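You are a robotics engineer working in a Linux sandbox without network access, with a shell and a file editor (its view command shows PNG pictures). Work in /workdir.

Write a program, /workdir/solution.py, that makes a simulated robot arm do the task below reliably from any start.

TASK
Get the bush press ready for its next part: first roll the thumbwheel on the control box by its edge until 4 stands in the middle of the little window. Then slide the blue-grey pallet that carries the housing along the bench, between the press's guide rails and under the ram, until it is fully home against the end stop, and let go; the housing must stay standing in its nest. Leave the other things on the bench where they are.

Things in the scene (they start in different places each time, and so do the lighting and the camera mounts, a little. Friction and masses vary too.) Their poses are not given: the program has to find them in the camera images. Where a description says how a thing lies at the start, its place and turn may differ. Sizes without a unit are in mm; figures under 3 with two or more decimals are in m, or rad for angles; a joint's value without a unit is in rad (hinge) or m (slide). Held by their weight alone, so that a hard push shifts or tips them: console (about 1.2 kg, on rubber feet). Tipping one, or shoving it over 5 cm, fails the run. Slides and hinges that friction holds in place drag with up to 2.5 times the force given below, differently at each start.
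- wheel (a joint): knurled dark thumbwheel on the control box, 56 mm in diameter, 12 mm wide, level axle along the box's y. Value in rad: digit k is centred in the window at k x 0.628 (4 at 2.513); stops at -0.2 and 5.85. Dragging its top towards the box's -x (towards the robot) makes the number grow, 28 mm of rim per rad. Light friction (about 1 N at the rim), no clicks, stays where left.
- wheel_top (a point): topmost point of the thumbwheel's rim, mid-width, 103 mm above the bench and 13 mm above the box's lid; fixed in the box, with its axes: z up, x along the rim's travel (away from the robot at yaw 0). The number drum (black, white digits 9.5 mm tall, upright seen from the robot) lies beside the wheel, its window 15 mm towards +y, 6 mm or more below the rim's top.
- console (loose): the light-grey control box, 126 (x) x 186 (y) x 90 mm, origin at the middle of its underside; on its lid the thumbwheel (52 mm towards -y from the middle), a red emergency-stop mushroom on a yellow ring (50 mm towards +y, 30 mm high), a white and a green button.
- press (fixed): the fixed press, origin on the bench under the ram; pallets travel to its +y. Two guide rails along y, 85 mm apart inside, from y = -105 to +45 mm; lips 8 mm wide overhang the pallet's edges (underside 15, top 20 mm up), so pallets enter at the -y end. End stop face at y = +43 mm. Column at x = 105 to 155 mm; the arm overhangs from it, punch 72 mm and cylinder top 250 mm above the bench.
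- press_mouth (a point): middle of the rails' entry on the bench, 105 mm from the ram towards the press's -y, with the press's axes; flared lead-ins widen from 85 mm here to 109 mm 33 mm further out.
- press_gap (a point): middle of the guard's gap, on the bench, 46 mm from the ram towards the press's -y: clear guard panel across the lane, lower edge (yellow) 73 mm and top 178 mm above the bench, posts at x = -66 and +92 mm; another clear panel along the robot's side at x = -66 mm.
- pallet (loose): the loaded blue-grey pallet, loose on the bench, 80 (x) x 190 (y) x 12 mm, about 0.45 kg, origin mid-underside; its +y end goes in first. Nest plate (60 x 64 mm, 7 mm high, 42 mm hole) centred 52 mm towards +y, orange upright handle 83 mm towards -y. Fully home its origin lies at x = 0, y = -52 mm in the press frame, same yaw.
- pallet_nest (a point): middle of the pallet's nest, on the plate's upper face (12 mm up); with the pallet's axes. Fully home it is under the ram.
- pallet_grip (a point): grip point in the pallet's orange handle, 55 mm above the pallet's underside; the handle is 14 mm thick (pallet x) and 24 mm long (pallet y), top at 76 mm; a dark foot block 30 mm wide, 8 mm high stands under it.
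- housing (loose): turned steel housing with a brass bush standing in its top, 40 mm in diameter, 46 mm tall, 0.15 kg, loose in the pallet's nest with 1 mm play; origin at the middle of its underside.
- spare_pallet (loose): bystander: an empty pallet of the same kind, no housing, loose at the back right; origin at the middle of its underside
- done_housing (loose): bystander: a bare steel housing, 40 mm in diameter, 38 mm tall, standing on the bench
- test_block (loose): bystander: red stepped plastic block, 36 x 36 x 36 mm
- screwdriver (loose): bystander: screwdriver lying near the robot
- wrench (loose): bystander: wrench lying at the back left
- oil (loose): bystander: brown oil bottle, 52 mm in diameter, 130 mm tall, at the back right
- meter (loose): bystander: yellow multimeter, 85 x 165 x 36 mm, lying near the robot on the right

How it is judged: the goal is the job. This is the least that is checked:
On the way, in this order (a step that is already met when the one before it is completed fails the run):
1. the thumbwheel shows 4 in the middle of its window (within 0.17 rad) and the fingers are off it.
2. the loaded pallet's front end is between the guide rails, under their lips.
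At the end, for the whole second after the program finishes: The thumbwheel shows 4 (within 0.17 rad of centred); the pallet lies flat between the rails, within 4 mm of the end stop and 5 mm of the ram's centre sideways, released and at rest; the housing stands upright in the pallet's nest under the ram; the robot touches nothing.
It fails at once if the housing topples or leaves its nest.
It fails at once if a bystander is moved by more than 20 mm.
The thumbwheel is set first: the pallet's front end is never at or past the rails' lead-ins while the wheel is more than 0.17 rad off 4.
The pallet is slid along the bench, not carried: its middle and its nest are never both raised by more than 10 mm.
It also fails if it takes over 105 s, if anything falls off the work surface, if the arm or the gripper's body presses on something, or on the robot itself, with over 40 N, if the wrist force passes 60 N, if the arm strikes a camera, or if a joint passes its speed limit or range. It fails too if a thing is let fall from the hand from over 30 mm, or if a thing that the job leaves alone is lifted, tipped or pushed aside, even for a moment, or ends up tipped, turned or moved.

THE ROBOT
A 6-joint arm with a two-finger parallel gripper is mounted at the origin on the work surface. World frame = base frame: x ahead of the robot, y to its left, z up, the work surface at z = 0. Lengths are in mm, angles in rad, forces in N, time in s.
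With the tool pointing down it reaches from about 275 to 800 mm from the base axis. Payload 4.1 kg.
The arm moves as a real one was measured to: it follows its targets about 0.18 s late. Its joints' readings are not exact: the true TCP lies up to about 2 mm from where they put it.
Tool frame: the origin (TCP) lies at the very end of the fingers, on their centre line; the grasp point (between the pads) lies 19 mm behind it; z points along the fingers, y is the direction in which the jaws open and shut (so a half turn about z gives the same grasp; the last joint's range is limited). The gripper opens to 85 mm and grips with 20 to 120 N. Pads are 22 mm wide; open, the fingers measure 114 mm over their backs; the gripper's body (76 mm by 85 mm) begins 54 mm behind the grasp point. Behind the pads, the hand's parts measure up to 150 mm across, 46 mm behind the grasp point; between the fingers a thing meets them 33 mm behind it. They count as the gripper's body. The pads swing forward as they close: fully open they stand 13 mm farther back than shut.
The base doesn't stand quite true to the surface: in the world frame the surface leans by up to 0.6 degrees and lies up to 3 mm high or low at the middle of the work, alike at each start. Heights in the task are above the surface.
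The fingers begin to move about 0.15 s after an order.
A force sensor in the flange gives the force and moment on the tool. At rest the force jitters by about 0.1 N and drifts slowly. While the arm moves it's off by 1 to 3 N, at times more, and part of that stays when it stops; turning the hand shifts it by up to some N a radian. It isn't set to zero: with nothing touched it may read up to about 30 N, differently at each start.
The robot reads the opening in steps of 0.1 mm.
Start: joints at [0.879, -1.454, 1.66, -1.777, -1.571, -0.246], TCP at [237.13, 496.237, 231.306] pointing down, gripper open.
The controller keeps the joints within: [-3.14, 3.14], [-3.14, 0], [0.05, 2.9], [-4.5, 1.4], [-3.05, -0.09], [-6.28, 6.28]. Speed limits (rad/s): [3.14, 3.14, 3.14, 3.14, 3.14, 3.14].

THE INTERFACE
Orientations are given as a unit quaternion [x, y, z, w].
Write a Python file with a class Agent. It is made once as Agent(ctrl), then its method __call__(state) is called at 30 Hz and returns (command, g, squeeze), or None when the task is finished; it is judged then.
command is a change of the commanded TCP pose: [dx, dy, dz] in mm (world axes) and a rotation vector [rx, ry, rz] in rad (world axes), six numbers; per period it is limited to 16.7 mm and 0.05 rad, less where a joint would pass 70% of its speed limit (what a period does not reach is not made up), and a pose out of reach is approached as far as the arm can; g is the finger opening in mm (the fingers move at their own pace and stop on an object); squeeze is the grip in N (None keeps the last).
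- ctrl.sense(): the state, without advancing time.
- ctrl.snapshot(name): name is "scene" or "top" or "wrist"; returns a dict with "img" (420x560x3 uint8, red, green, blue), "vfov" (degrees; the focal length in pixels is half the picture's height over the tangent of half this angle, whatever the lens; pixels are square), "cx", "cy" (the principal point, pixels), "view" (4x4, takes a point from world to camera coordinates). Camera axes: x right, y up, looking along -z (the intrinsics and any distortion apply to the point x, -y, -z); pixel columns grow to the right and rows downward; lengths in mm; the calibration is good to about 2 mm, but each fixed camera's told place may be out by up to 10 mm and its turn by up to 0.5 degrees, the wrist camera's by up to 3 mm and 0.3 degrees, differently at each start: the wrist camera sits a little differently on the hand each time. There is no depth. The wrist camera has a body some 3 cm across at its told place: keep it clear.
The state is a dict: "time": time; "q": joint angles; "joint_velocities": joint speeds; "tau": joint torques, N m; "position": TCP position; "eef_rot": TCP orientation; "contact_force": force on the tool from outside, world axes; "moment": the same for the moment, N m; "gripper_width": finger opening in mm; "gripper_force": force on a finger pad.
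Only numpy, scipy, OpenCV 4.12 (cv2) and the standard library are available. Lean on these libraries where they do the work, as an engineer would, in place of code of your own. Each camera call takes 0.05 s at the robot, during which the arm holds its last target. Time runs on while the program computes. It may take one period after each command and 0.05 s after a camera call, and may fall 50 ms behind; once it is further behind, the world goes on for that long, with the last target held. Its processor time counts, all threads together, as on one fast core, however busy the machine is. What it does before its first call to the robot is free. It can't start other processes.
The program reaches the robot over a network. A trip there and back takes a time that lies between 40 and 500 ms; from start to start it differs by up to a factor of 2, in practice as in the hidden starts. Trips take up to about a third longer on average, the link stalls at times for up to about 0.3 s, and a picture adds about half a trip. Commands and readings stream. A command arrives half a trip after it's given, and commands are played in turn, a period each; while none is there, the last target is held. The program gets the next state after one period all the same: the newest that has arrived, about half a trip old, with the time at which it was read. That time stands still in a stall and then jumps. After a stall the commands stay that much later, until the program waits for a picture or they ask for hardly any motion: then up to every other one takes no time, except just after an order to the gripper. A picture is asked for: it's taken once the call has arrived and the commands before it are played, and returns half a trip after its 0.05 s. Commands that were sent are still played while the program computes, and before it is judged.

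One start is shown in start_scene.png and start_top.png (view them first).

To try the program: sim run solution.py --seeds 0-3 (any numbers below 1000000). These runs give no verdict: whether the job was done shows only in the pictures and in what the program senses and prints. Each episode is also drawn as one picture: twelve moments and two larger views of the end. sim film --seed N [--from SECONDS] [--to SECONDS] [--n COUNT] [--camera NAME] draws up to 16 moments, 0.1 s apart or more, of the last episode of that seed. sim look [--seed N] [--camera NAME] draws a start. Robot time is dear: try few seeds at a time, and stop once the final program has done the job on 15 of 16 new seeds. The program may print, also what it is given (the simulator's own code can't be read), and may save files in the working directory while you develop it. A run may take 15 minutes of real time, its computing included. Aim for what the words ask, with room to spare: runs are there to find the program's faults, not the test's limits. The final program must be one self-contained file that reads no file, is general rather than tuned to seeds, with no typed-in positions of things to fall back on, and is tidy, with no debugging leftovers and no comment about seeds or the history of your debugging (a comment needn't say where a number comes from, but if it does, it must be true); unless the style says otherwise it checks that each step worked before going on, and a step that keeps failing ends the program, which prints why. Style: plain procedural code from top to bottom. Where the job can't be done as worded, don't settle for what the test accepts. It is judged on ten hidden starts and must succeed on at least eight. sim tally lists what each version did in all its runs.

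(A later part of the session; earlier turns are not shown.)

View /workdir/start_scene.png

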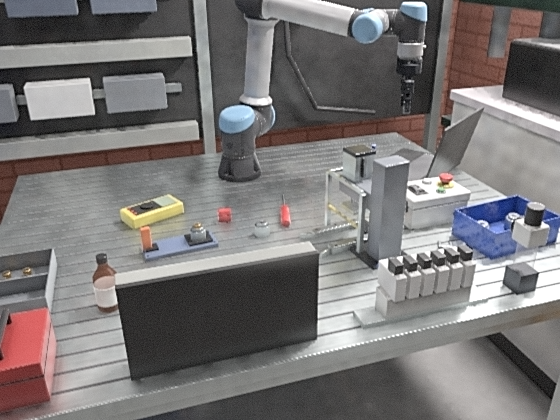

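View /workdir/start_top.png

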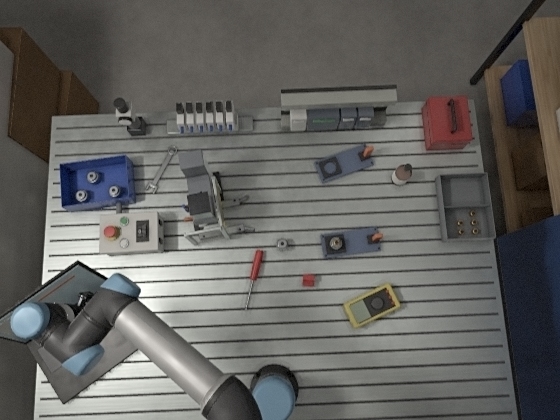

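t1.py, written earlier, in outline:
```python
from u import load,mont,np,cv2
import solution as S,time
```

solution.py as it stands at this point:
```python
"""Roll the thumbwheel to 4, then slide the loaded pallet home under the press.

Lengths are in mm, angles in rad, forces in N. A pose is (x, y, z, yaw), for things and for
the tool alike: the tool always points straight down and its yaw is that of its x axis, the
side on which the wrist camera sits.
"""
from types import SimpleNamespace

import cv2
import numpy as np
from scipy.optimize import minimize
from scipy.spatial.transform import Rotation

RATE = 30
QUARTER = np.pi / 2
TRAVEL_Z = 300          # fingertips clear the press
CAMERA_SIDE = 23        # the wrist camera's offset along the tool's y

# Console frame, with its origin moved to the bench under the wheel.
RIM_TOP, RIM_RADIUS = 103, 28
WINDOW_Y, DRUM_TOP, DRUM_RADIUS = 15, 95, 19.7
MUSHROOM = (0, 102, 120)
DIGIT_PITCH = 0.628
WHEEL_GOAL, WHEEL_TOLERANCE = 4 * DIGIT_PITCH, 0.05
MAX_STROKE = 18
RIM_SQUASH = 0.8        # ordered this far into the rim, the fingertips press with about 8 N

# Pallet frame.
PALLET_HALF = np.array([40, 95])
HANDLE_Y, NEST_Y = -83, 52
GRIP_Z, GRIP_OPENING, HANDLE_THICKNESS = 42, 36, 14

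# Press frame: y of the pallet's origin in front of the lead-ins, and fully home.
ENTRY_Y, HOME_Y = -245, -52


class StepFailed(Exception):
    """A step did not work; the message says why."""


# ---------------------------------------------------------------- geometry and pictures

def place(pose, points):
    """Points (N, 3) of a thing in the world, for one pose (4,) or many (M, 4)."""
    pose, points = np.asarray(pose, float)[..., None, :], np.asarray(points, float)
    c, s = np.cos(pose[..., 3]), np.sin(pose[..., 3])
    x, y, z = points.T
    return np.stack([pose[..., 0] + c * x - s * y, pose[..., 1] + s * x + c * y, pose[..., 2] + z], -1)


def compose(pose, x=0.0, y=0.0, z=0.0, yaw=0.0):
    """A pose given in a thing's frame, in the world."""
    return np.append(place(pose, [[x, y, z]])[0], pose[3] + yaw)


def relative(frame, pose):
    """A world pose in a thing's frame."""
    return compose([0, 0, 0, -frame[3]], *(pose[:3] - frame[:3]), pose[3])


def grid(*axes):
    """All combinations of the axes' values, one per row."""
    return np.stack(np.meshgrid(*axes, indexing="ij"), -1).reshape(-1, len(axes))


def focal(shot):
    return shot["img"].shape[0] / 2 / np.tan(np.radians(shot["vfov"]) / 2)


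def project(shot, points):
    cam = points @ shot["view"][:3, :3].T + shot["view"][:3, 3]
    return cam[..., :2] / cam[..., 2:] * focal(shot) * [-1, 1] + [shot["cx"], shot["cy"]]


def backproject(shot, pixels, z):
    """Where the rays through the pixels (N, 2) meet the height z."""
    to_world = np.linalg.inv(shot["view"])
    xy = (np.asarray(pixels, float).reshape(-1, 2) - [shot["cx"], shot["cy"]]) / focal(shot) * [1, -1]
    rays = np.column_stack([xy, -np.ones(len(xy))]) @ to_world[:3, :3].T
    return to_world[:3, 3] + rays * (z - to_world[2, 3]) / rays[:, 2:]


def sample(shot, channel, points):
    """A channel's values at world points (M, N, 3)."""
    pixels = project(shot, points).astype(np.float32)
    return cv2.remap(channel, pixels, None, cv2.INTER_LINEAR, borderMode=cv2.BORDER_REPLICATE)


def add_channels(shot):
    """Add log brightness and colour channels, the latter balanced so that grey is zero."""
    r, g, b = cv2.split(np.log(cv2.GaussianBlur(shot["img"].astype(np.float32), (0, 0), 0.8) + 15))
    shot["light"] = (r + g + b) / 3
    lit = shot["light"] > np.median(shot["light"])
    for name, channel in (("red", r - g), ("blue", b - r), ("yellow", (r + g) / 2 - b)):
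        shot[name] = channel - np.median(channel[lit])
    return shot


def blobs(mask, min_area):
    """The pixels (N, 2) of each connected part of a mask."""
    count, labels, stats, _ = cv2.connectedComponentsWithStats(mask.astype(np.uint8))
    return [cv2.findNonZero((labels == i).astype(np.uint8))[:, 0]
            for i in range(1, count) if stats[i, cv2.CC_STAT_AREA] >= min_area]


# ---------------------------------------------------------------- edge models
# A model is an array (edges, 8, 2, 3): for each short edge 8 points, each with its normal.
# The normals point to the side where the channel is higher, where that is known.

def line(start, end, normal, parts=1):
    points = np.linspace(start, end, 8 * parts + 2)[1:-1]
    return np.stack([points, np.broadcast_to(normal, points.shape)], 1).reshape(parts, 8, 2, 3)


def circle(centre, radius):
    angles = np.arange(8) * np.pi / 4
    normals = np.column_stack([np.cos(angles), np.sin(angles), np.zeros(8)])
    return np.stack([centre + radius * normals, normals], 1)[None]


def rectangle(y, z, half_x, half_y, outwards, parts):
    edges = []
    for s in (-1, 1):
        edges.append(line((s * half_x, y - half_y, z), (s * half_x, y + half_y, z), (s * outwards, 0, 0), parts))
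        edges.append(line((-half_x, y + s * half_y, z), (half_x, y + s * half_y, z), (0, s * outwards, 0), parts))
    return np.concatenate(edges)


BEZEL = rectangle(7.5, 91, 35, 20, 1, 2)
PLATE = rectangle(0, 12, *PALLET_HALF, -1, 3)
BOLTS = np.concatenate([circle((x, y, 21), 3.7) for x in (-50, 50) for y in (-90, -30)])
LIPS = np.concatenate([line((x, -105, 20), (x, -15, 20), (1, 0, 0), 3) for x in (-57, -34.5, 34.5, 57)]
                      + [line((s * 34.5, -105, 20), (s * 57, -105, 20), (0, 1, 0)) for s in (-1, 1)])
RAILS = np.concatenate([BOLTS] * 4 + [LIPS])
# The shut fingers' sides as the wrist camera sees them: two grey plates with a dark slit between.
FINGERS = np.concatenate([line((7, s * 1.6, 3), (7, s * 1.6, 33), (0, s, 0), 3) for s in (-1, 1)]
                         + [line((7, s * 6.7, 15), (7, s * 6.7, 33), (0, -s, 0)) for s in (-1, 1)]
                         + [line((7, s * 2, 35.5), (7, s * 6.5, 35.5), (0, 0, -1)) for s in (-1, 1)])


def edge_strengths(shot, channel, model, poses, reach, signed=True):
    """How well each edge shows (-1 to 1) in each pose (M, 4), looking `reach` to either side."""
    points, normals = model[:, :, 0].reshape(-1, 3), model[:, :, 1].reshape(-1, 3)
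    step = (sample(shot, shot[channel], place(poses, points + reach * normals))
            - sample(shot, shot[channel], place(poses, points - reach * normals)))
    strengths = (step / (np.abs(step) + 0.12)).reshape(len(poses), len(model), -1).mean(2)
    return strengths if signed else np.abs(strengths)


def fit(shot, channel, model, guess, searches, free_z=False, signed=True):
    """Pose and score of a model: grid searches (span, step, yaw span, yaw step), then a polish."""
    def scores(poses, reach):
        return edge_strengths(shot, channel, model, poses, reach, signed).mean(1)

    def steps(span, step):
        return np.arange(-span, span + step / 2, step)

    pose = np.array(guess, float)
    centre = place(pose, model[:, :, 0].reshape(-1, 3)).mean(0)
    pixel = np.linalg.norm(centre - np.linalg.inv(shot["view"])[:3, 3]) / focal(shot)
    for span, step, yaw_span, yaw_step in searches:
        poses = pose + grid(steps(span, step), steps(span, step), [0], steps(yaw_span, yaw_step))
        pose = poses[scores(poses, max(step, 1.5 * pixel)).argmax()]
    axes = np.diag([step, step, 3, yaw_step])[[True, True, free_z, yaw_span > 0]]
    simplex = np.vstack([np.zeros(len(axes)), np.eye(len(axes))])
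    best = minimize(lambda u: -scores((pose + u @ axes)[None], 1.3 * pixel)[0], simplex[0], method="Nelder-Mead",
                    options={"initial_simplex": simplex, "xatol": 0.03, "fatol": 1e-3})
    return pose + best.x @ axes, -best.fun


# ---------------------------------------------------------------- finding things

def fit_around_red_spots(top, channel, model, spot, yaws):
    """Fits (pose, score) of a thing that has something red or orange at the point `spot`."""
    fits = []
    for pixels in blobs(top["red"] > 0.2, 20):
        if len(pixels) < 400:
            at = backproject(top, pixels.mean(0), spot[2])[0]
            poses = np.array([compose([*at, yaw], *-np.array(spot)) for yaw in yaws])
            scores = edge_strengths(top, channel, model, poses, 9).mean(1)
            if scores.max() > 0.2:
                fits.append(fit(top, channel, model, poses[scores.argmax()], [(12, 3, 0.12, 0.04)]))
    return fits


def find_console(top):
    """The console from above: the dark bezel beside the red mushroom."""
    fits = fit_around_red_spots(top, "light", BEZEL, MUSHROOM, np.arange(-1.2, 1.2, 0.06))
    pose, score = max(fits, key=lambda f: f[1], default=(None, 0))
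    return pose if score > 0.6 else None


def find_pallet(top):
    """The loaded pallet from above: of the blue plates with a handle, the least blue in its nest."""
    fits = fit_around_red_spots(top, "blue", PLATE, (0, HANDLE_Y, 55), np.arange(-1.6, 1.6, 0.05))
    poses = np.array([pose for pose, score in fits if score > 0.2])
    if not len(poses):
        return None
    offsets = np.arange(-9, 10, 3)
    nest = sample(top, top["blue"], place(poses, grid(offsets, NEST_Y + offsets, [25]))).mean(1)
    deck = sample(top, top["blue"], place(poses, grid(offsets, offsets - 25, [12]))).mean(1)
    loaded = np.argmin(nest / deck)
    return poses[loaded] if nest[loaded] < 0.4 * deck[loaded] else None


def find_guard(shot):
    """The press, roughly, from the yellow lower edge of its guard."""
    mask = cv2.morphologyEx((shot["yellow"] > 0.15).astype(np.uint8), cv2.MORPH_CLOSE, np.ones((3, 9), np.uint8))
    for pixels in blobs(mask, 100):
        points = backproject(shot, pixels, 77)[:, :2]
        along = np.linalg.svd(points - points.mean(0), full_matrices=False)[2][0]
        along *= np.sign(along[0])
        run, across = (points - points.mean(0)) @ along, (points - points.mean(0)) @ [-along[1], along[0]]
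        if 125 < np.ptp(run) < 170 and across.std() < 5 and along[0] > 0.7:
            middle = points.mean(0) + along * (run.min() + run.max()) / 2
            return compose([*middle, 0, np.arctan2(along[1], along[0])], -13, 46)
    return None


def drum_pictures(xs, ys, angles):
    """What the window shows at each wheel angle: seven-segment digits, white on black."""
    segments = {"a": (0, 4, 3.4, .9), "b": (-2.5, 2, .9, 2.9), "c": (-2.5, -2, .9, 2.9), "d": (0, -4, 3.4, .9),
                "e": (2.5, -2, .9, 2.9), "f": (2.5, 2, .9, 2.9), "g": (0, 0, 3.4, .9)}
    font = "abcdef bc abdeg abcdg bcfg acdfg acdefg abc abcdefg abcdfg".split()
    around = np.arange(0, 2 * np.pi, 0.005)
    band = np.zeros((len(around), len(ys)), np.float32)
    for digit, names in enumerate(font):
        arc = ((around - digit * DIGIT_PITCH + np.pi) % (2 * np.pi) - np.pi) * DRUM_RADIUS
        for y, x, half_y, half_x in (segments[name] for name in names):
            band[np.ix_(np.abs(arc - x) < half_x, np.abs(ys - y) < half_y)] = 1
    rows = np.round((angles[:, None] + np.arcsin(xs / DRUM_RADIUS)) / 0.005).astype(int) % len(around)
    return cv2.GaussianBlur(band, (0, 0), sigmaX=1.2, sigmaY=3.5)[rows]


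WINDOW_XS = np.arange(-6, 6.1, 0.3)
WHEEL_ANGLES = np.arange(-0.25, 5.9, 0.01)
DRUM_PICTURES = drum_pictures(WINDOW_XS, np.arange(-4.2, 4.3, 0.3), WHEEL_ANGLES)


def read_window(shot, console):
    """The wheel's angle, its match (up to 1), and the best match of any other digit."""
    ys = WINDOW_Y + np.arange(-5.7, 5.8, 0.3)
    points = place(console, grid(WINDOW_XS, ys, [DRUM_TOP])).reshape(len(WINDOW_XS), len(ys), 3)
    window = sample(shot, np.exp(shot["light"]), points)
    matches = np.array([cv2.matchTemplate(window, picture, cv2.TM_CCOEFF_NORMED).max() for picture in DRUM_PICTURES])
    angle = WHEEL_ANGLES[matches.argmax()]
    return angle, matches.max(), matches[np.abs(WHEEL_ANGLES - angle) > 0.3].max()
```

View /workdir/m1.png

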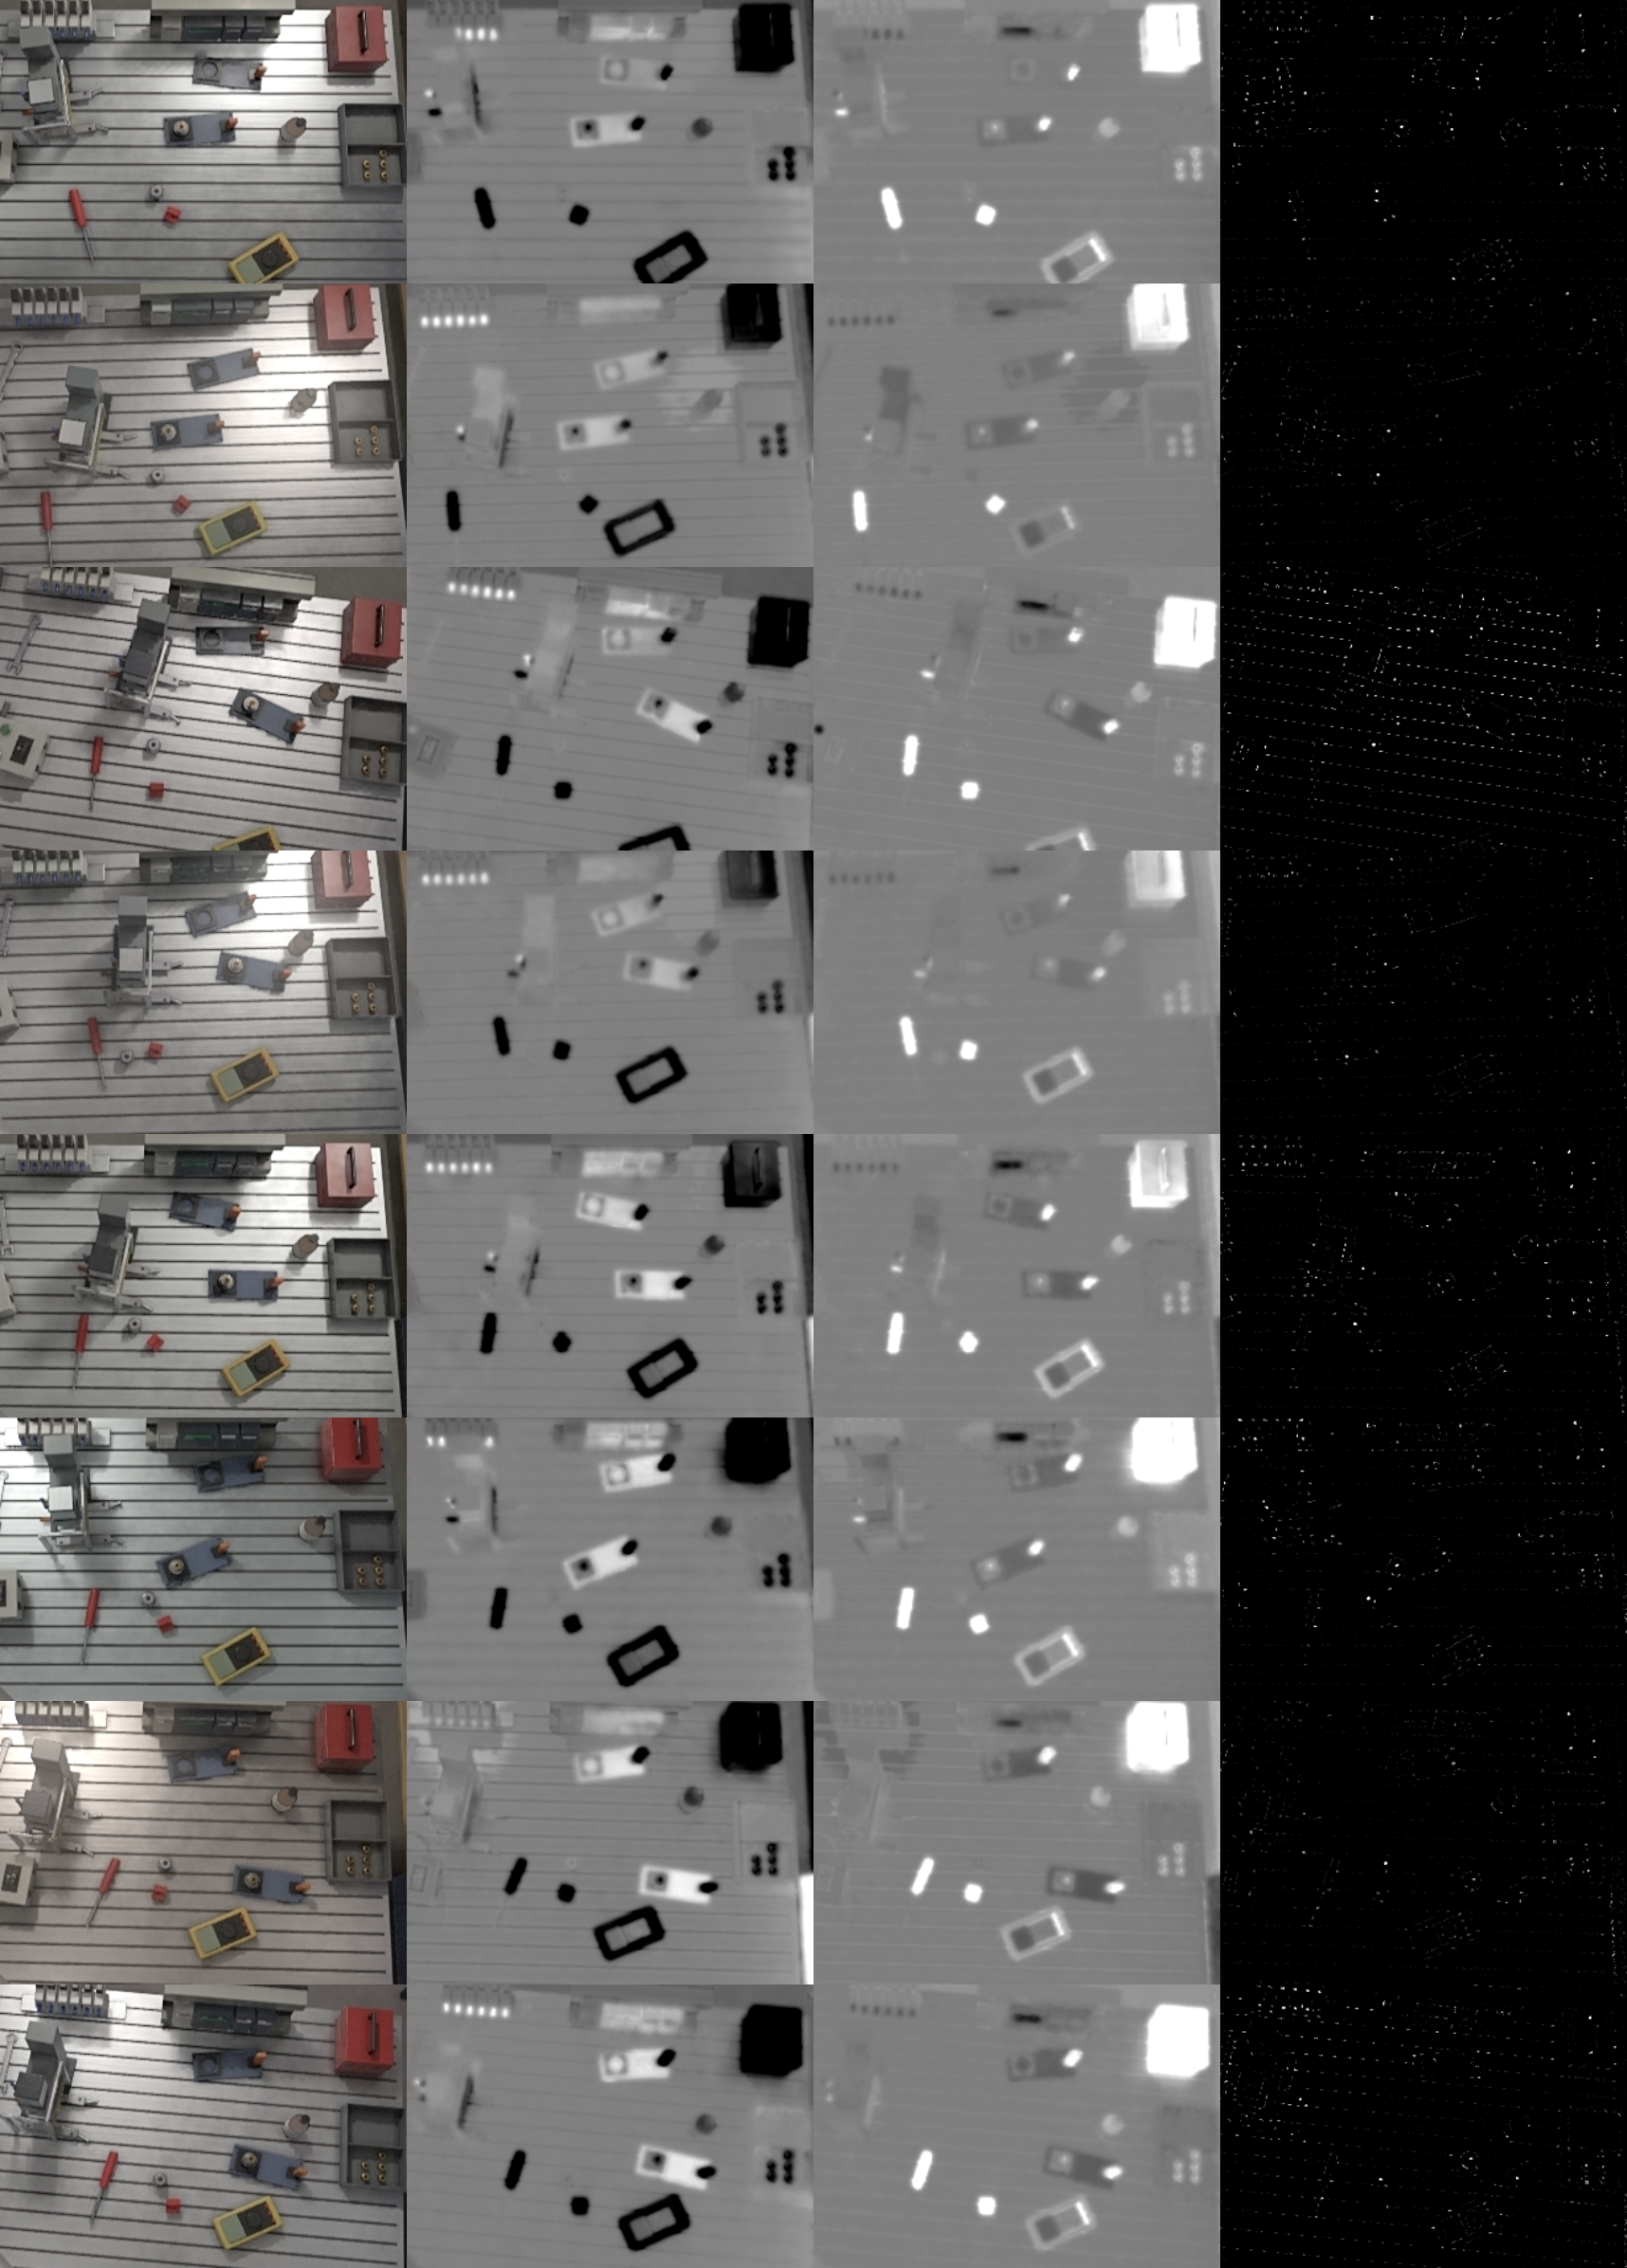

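```bash
cd /workdir; python3 - <<'E'
s=open('solution.py').read()
a=s.index('def fit_around_red_spots'); b=s.index('def find_guard')
s=s[:a]+'''def find_console(top):
    """The console from above: the dark bezel beside the red mushroom."""
    best, best_score = None, 0.65
    for pixels in blobs(top["red"] > 0.15, 30):
        spot = backproject(top, pixels.mean(0), MUSHROOM[2])[0]
        poses = np.array([compose([*spot, yaw], *-MUSHROOM) for yaw in np.arange(-1.2, 1.2, 0.06)])
        guess = poses[edge_strengths(top, "light", BEZEL, poses, 9).mean(1).argmax()]
        pose, score = fit(top, "light", BEZEL, guess, [(12, 3, 0.12, 0.04)])
        if score > best_score:
            best, best_score = pose, score
    return best


def find_pallet(top):
    """The loaded pallet from above: a blue plate with an orange handle and no blue in its nest."""
    def blueness(pose, y, z):
        offsets = np.arange(-6, 7, 3)
        return sample(top, top["blue"], place([pose], grid(offsets, y + offsets, [z]))).mean()

    best, best_share = None, 0.5
    for level in (0.06, 0.1):
        for pixels in blobs(top["blue"] > level, 500):
            centre, (width, length), turn = cv2.minAreaRect(backproject(top, pixels, 12)[:, :2].astype(np.float32))
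            if not (60 < min(width, length) < 110 and 155 < max(width, length) < 220):
                continue
            yaw = (np.radians(turn) + (QUARTER if width > length else 0) + QUARTER) % np.pi - QUARTER
            pose, _ = fit(top, "plate", PLATE, [*centre, 0, yaw], [(12, 3, 0.06, 0.03)])
            share = blueness(pose, NEST_Y, 40) / max(blueness(pose, -20, 12), level)
            if blueness(pose, HANDLE_Y, 65) < 0 and share < best_share:
                best, best_share = pose, share
    return best


def find_bare_housing(shots, press, pallet):
    """The bystanding steel housing, by its dark bore in a bright ring; None if it is not in view."""
    xs, ys = np.arange(-260, 260, 1.5), np.arange(-500, -100, 1.5)
    points = place(press, grid(xs, ys, [38]))
    free = (pallet_clearance(pallet, points) > 10).reshape(len(xs), len(ys))
    points = points.reshape(len(xs), len(ys), 3)
    best, best_contrast = None, 0.2
    for shot in shots:
        light = cv2.GaussianBlur(sample(shot, shot["light"], points), (0, 0), 1)
        ring = np.min([np.roll(light, np.round(7.5 * n[:2]).astype(int), (0, 1)) for n in BOLTS[0, :, 1]], 0)
        contrast = (ring - light) * (free & (np.abs(sample(shot, shot["blue"], points)) < 0.1))
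        if contrast.max() > best_contrast:
            best, best_contrast = points.reshape(-1, 3)[contrast.argmax()], contrast.max()
    return best


def find_coloured_things(top, pallet):
    """Points on the outlines of the coloured things on the bench, the loaded pallet apart."""
    others = np.ones(top["blue"].shape, np.uint8)
    box = np.vstack([grid([-52, 52], [-107, 107], [12]), grid([-22, 22], [-107, -60], [80])])
    cv2.fillConvexPoly(others, cv2.convexHull(project(top, place(pallet, box)).astype(np.int32)), 0)
    points = []
    for mask in (top["blue"] > 0.08, top["blue"] < -0.06):
        for pixels in blobs(mask * others, 40):
            # Only the tall oil bottle is a dull brown, and that at its shoulder.
            brown = -0.3 < top["blue"][pixels[:, 1], pixels[:, 0]].min() < 0
            hull = cv2.convexHull(pixels)[:, 0]
            outline = np.linspace(hull, np.roll(hull, 1, 0), 4, endpoint=False)
            points.append(backproject(top, outline, 95 if brown else 20))
    return np.vstack(points)


'''+s[b:]
s=s.replace("MUSHROOM = (0, 102, 120)","MUSHROOM = np.array([0, 102, 120])")
s=s.replace('''        shot[name] = channel - np.median(channel[lit])
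''','''        shot[name] = channel - np.median(channel[lit])
    shot["plate"] = 3 * np.clip(shot["blue"], 0, 0.25)
''')
s+='''

# ---------------------------------------------------------------- the pallet's way to the rails

def pallet_clearance(poses, points):
    """Distance of each point (N, 3) from the pallet's outline in each pose; negative inside."""
    poses = np.asarray(poses)[..., None, :]
    dx, dy = points[:, 0] - poses[..., 0], points[:, 1] - poses[..., 1]
    c, s = np.cos(poses[..., 3]), np.sin(poses[..., 3])
    x, y = np.abs(c * dx + s * dy) - PALLET_HALF[0], np.abs(c * dy - s * dx) - PALLET_HALF[1]
    return np.hypot(np.maximum(x, 0), np.maximum(y, 0)) + np.minimum(np.maximum(x, y), 0)


def curve(start, bend, end, u):
    """Poses along a quadratic Bezier curve."""
    u = u[:, None]
    return (1 - u) ** 2 * start + 2 * u * (1 - u) * bend + u ** 2 * end


def curve_length(poses):
    """The length of a path of pallet poses, with the way its ends travel in turning."""
    return np.linalg.norm(np.diff(poses, axis=0) * [1, 1, 0, PALLET_HALF[1]], axis=1).sum()


def plan_bend(start, end, obstacles):
    """The bend of a short curve that keeps the pallet clear of the obstacles, and its least clearance."""
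    u = np.linspace(0, 1, 25)
    middle = (start + end) / 2
    obstacles = obstacles[pallet_clearance(curve(start, middle, end, u), obstacles).min(0) < 130]
    obstacles = obstacles[np.unique(np.round(obstacles[:, :2] / 8), axis=0, return_index=True)[1]]
    best = (np.inf, middle, 0)
    for bend in middle + grid(np.arange(-160, 161, 40), np.arange(-200, 81, 40), [0], np.arange(-0.6, 0.7, 0.3)):
        poses = curve(start, bend, end, u)
        clearance = pallet_clearance(poses, obstacles).min(1)
        cost = curve_length(poses) + 3000 * np.exp(-clearance / 8).mean()
        if cost < best[0]:
            best = (cost, bend, clearance.min())
    return best[1:]


# ---------------------------------------------------------------- moving the arm
# Whatever moves the arm is a generator that yields one command per period.

def sensed_pose(state):
    x_axis = Rotation.from_quat(state["eef_rot"]).apply([1, 0, 0])
    return np.append(state["position"], np.arctan2(x_axis[1], x_axis[0]))


def order(arm, pose):
    """The command that takes the target to a pose."""
    change, arm.target = pose - arm.target, np.array(pose, float)
    return np.array([*change[:3], 0, 0, change[3]])


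def eased(seconds):
    """Progress from 0 to 1 for each period, starting and ending at rest."""
    u = np.linspace(0, 1, max(int(seconds * RATE), 6) + 1)[1:]
    return u * u * (3 - 2 * u)


def move(arm, pose, speed=250):
    start = arm.target
    for u in eased(max(np.linalg.norm(pose[:3] - start[:3]) / speed, abs(pose[3] - start[3]) / 0.9)):
        yield order(arm, start + u * (pose - start))


def move_to_height(arm, z, speed=250):
    yield from move(arm, np.array([*arm.target[:2], z, arm.target[3]]), speed)


def pause(seconds):
    for _ in range(int(seconds * RATE)):
        yield np.zeros(6)


def settle(arm):
    """Wait until the readings show the arm standing at its target."""
    for _ in range(3 * RATE):
        if (np.linalg.norm(arm.state["position"] - arm.target[:3]) < 1.5
                and np.abs(arm.state["joint_velocities"]).max() < 0.01):
            return
        yield np.zeros(6)


def zero_force(arm):
    yield from settle(arm)
    readings = []
    for command in pause(0.25):
        yield command
        readings.append(arm.state["contact_force"])
    arm.force_zero = np.median(readings, 0)


def force(arm):
    return arm.state["contact_force"] - arm.force_zero


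def set_fingers(arm, opening):
    """Order an opening and wait until the fingers have moved and stopped."""
    arm.opening = opening
    widths = [arm.state["gripper_width"]]
    for command in pause(3):
        yield command
        widths.append(arm.state["gripper_width"])
        moved = abs(widths[-1] - widths[0]) > 5 or abs(widths[-1] - opening) < 2
        if moved and len(widths) > 12 and np.ptp(widths[-12:]) < 0.3:
            return


def look(arm):
    """A wrist picture at rest. Shut fingers in view show how far the camera sits off to the side."""
    yield from pause(0.35)
    shot = add_channels(arm.ctrl.snapshot("wrist"))
    state = arm.ctrl.sense()
    tool = sensed_pose(state)
    if state["gripper_width"] < 0.5:
        fingers, score = fit(shot, "light", FINGERS, tool, [(5.25, 0.75, 0, 1)])
        if score > arm.camera_score:
            arm.camera_error, arm.camera_score = relative(tool, fingers)[1], score
    shift = np.eye(4)
    shift[:3, 3] = compose([0, 0, 0, tool[3]], y=arm.camera_error)[:3]
    shot["view"] = shot["view"] @ shift
    return shot


def locate(arm, name, channel, model, guess, view, searches, min_score, **options):
    """Go to a viewpoint (x, y, z, yaw in the thing's frame) and measure a thing; try nearby ones too."""
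    for offset in ([0, 0, 0, 0], [12, -10, 15, 0], [-12, -20, 30, 0]):
        yield from move(arm, compose(guess, *np.add(view, offset)))
        shot = yield from look(arm)
        pose, score = fit(shot, channel, model, guess, searches, **options)
        if score > min_score:
            pose[2] = 0
            return pose, shot
    raise StepFailed(f"the wrist camera cannot make out the {name}")


# ---------------------------------------------------------------- the thumbwheel

def over_wheel(console, x, z):
    """Tool pose above the rim. Turned this way, the hand stays within the console's outline."""
    return compose(console, x, 0, z, QUARTER)


def read_wheel(arm, console):
    """The console's pose, the wheel's angle, and whether no other digit could be meant."""
    view = (-CAMERA_SIDE, -6, RIM_TOP + 20, QUARTER)
    console, shot = yield from locate(arm, "console", "light", BEZEL, console, view, [(6, 1, 0.03, 0.015)], 0.4)
    angle, match, rival = read_window(shot, console)
    return console, angle, match > 0.7 and 1 - rival > 1.4 * (1 - match)


def touch_rim(arm, console):
    """Lower the shut fingers onto the rim; the height at which they meet it."""
    yield from move(arm, over_wheel(console, 0, RIM_TOP + 20))
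    yield from move_to_height(arm, RIM_TOP + 7, 40)
    yield from zero_force(arm)
    while force(arm)[2] < 3:
        if arm.target[2] < RIM_TOP - 8:
            raise StepFailed("the fingers did not meet the thumbwheel")
        yield order(arm, arm.target - [0, 0, 2 / RATE, 0])
    height = arm.state["position"][2] + force(arm)[2] / 30
    yield from move_to_height(arm, height + 4, 40)
    return height


def roll(arm, console, rim_z, turn):
    """Turn the wheel by dragging the fingertips over its rim, in as many strokes as it takes."""
    count = int(np.ceil(abs(turn) * RIM_RADIUS / MAX_STROKE))
    half = turn * RIM_RADIUS / count / 2
    for _ in range(count):
        yield from move(arm, over_wheel(console, half, rim_z + 4), 60)
        yield from pause(0.15)
        yield from move_to_height(arm, rim_z - RIM_SQUASH, 16)
        yield from pause(0.25)
        yield from move(arm, over_wheel(console, -half, rim_z - RIM_SQUASH), 35)
        yield from pause(0.25)
        yield from move_to_height(arm, rim_z + 4, 25)
    yield from move_to_height(arm, rim_z + 12, 40)


def set_wheel(arm, console):
    arm.opening = 0
    yield from move_to_height(arm, TRAVEL_Z)
    yield from move(arm, compose(console, -CAMERA_SIDE, -20, TRAVEL_Z, QUARTER))
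    view = (-CAMERA_SIDE, -20, 190, QUARTER)
    console, _ = yield from locate(arm, "console", "light", BEZEL, console, view, [(30, 3, 0.12, 0.04)], 0.55)
    rim_z = None
    for _ in range(8):
        console, angle, sure = yield from read_wheel(arm, console)
        turn = WHEEL_GOAL - angle
        print(f"wheel reads {angle / DIGIT_PITCH:.2f}" + ("" if sure else ", but not surely"))
        if sure and abs(turn) < WHEEL_TOLERANCE:
            return console
        if not sure:
            turn = np.copysign(0.4 * DIGIT_PITCH, turn)
        if rim_z is None:
            rim_z = yield from touch_rim(arm, console)
        yield from roll(arm, console, rim_z, turn)
    raise StepFailed("the thumbwheel would not come to 4")


# ---------------------------------------------------------------- the pallet

def locate_press(arm, console, pallet):
    """Look for the guard on the way between pallet and console, then measure the rails from close by."""
    yield from move_to_height(arm, TRAVEL_Z)
    arm.opening = 85
    for share in (0.4, 0.25, 0.55):
        y = pallet[1] + share * (console[1] - pallet[1])
        yield from move(arm, np.array([pallet[0], y, TRAVEL_Z + 30, -QUARTER]))
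        survey = yield from look(arm)
        press = find_guard(survey)
        if press is not None:
            break
    else:
        raise StepFailed("the press's guard is not in sight")
    yield from move(arm, compose(press, 0, -125, TRAVEL_Z, -QUARTER))
    press, _ = yield from locate(arm, "rails", "light", RAILS, press, (0, -120, 110, -QUARTER),
                                 [(15, 1.5, 0.05, 0.017)], 0.4, free_z=True, signed=False)
    yield from move_to_height(arm, 200)
    return press, survey


def holding(pallet):
    """Tool pose on the handle, with the camera on the side away from the press."""
    return compose(pallet, 0, HANDLE_Y, GRIP_Z, -QUARTER)


def grip_handle(arm, pallet):
    yield from move(arm, holding(pallet) + [0, 0, 110, 0])
    yield from move(arm, holding(pallet) + [0, 0, 45, 0], 150)
    yield from zero_force(arm)
    for command in move(arm, holding(pallet), 40):
        if force(arm)[2] > 10:
            raise StepFailed("the fingers came down on something beside the handle")
        yield command
    yield from zero_force(arm)
    yield from set_fingers(arm, 0)
    if abs(arm.state["gripper_width"] - HANDLE_THICKNESS) > 3:
        raise StepFailed("the fingers did not close on the handle")


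def slide_step(arm, pallet, guided):
    """One period of sliding. The hand gives way in height, and sideways once the rails guide."""
    push = force(arm)
    if np.linalg.norm(push) > 40:
        raise StepFailed("the pallet is jammed")
    arm.give[2] += 0.07 * (push[2] - 4) / RATE
    if guided:
        sideways = push[:2] @ [np.cos(pallet[3]), np.sin(pallet[3])]
        arm.give[0] += 0.15 * (sideways - np.clip(sideways, -3, 3)) / RATE
    return order(arm, holding(compose(pallet, *arm.give)))


def slide_to_entry(arm, pallet, press, obstacles):
    entry = compose(press, y=ENTRY_Y)
    bend, clearance = plan_bend(pallet, entry, obstacles)
    print(f"the pallet's way has {clearance:.0f} mm to spare")
    if clearance < -3:
        raise StepFailed("there is no clear way to the press")
    yield from grip_handle(arm, pallet)
    length = curve_length(curve(pallet, bend, entry, np.linspace(0, 1, 25)))
    for pose in curve(pallet, bend, entry, eased(1 + length / 60)):
        yield slide_step(arm, pose, False)


def slide_home(arm, press):
    """Push the pallet down the lane, the last bit slowly until the end stop pushes back."""
    forward = np.array([-np.sin(press[3]), np.cos(press[3]), 0])
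    y = HOME_Y - 7
    for u in eased(5.5):
        yield slide_step(arm, compose(press, y=ENTRY_Y + u * (y - ENTRY_Y)), True)
    drag = []
    while len(drag) < RATE or -force(arm) @ forward < np.median(drag[:RATE]) + 7:
        if y > HOME_Y + 10:
            raise StepFailed("the pallet did not meet the end stop")
        drag.append(-force(arm) @ forward)
        y += 2.5 / RATE
        yield slide_step(arm, compose(press, y=y), True)
    reached = relative(press, sensed_pose(arm.state))[1] - HANDLE_Y
    yield from move(arm, holding(compose(compose(press, y=reached), *arm.give)))
    yield from set_fingers(arm, GRIP_OPENING)
    yield from move_to_height(arm, 110, 100)


def check_home(arm, press):
    """Measure the rails and the pallet's tail in one picture."""
    arm.opening = 85
    yield from move(arm, compose(press, 0, -125, 130, -QUARTER))
    shot = yield from look(arm)
    rails, _ = fit(shot, "light", RAILS, press, [(3, 1, 0.02, 0.01)], signed=False)
    pallet, _ = fit(shot, "plate", PLATE, compose(rails, y=HOME_Y), [(12, 1.5, 0.02, 0.01)])
    x, y = relative(rails, pallet)[:2] - [0, HOME_Y]
    print(f"the pallet lies {x:.1f} mm beside and {-y:.1f} mm short of home")


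def job(arm):
    for _ in range(3):
        top = add_channels(arm.ctrl.snapshot("top"))
        console, pallet_from_top = find_console(top), find_pallet(top)
        if console is not None and pallet_from_top is not None:
            break
        yield from move(arm, np.array([*compose([0, 0, 0, 0.15], *arm.target[:2])[:2], TRAVEL_Z, arm.target[3]]))
    else:
        raise StepFailed("the console and the loaded pallet are not both in sight")

    console = yield from set_wheel(arm, console)

    press, survey = yield from locate_press(arm, console, pallet_from_top)
    pallet, shot = yield from locate(arm, "pallet", "plate", PLATE, pallet_from_top, (CAMERA_SIDE, 10, TRAVEL_Z, -QUARTER),
                                     [(30, 3, 0.09, 0.03)], 0.3)
    arm.opening = GRIP_OPENING

    coloured = find_coloured_things(top, pallet_from_top) + (pallet - pallet_from_top)[:3]
    in_lane = pallet_clearance(compose(press, y=HOME_Y), coloured) < 0
    obstacles = [coloured[~in_lane], place(press, grid([-62, -54, 54, 62], np.arange(-138, -40, 10), [0]))]
    housing = find_bare_housing([survey, shot], press, pallet)
    if housing is not None:
        obstacles.append(circle(housing, 21)[0, :, 0])

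    yield from slide_to_entry(arm, pallet, press, np.vstack(obstacles))
    yield from slide_home(arm, press)
    yield from check_home(arm, press)


class Agent:
    def __init__(self, ctrl):
        state = ctrl.sense()
        self.arm = SimpleNamespace(ctrl=ctrl, state=state, target=sensed_pose(state), opening=85,
                                   force_zero=np.zeros(3), give=np.zeros(3), camera_error=0.0, camera_score=0.25)
        self.commands = job(self.arm)

    def __call__(self, state):
        self.arm.state = state
        try:
            command = next(self.commands, None)
        except StepFailed as reason:
            print(f"Stopped: {reason}.")
            return None
        return None if command is None else (command, self.arm.opening, 60)
'''
open('solution.py','w').write(s)
E
cat > dbg_tail.py <<'E'


import pickle, time as _t
_A=Agent; _fit=fit; _rw=read_window; _pb=plan_bend; _fh=find_bare_housing
REC=dict(shots=[],log=[],fits=[],misc=[])
class _C:
    def __init__(s,c): s.c=c
    def sense(s): return s.c.sense()
    def snapshot(s,n):
        p=s.c.snapshot(n); p['k']=len(REC['shots']); p['name']=n; p['st']=s.c.sense(); REC['shots'].append(p); return p
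def fit(shot,ch,model,*a,**k):
    r=_fit(shot,ch,model,*a,**k)
    n=[n for n,v in globals().items() if v is model][0]
    REC['fits'].append((shot['k'],n,r[0].copy(),r[1]))
    if shot['name']=='wrist' and n!='FINGERS': print('  t=%.1f'%shot['st']['time'],n,np.round(r[0],2),round(r[1],2))
    return r
def read_window(s,c):
    r=_rw(s,c); REC['misc'].append(('win',s['k'],c.copy(),r)); print('    win',np.round(r,3)); return r
def plan_bend(a,b,o):
    r=_pb(a,b,o); REC['misc'].append(('plan',a,b,o,r)); return r
def find_bare_housing(*a):
    r=_fh(*a); print('  housing',r); return r
class Agent(_A):
    def __init__(s,c): super().__init__(_C(c))
    def __call__(s,st):
        r=super().__call__(st)
        g=s.commands;names=[]
        while g is not None and hasattr(g,'gi_code'): names.append(g.gi_code.co_name); g=g.gi_yieldfrom
        REC['log'].append((dict(st),s.arm.target.copy(),s.arm.force_zero.copy(),s.arm.give.copy(),names))
        if r is None:
            print('  cam',round(s.arm.camera_error,2),round(s.arm.camera_score,2),'give',s.arm.give.round(2))
            for p in REC['shots']:
                for k in list(p):
                    if k not in('img','view','vfov','cx','cy','st','name','k'): del p[k]
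            import zlib
            pickle.dump(REC,open('d/r_%d_%d.pk'%(_t.time(),REC['shots'][0]['view'][0,3]*1000%100000),'wb'))
        return r
E
cat > t1b.py <<'E'
from t1 import *
I=[]
for sh,_ in load('e3')+load('e1'):
    t=S.add_channels(sh[0]);t0=time.time()
    c=S.find_console(t);t1=time.time();p=S.find_pallet(t);t2=time.time()
    print(c,p,round(t1-t0,2),round(t2-t1,2))
    im=draw(t,S.PLATE,p,draw(t,S.BEZEL,c))
    o=S.find_coloured_things(t,p);o[:,2]=0
    for q in S.project(t,o): cv2.circle(im,tuple(np.round(q).astype(int)),0,(255,0,255),-1)
    I.append(im[100:330,80:480])
mont(I,'m1.png',4)
E
python3 t1b.py
```

View /workdir/m1.png

```text
[511.47 371.13   0.     0.15] [ 623.7 -233.     0.     0.1] 0.08 0.05
[482.7  288.62   0.    -0.17] [ 564.03 -362.86    0.     -0.21] 0.13 0.05
[514.73 418.13   0.     0.29] [ 475.63 -375.29    0.     -0.16] 0.09 0.04
[497.22 216.48   0.    -0.19] [ 561.14 -203.12    0.     -0.41] 0.09 0.05
[388.05 281.73   0.    -0.4 ] [ 575.71 -402.47    0.     -0.54] 0.09 0.05
[504.44 289.52  -0.    -0.27] [ 620.2  -191.01    0.     -0.37] 0.11 0.04
[507.82 345.66   0.    -0.04] [ 595.99 -182.68    0.      0.1 ] 0.08 0.01
[377.97 225.91   0.    -0.2 ] [ 409.12 -202.39    0.      0.22] 0.1 0.04
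[475.05 315.65   0.     0.05] [ 411.35 -273.08    0.     -0.35] 0.08 0.03
[425.15 262.86   0.     0.29] [ 478.38 -413.16    0.     -0.6 ] 0.09 0.04
[446.66 346.2    0.     0.12] [ 437.95 -319.56    0.      0.06] 0.11 0.04
[494.82 354.57   0.     0.13] [ 535.82 -172.43    0.      0.1 ] 0.07 0.01
[422.82 307.87   0.     0.04] [ 517.46 -190.3     0.      0.38] 0.08 0.04
[425.64 270.73   0.    -0.14] [ 437.84 -404.2     0.     -0.13] 0.11 0.05
[520.49 290.46   0.     0.08] [ 472.95 -261.26    0.     -0.41] 0.09 0.05
[516.25 393.15   0.     0.05] [ 578.21 -237.57    0.     -0.25] 0.09 0.05
[382.45 255.07   0.    -0.11] [ 506.75 -169.51    0.      0.67] 0.09 0.03
[396.59 244.12   0.    -0.21] [ 582.7  -367.46    0.     -0.36] 0.09 0.02
[480.56 325.71   0.     0.22] None 0.06 0.01
Traceback (most recent call last):
  File "/workdir/t1b.py", line 8, in <module>
    o=S.find_coloured_things(t,p);o[:,2]=0
  File "/workdir/solution.py", line 227, in find_coloured_things
    cv2.fillConvexPoly(others, cv2.convexHull(project(top, place(pallet, box)).astype(np.int32)), 0)
                                                           ~~~~~^^^^^^^^^^^^^
  File "/workdir/solution.py", line 45, in place
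    pose, points = np.asarray(pose, float)[..., None, :], np.asarray(points, float)
                   ~~~~~~~~~~~~~~~~~~~~~~~^^^^^^^^^^^^^^
IndexError: too many indices for array: array is 0-dimensional, but 1 were indexed
```

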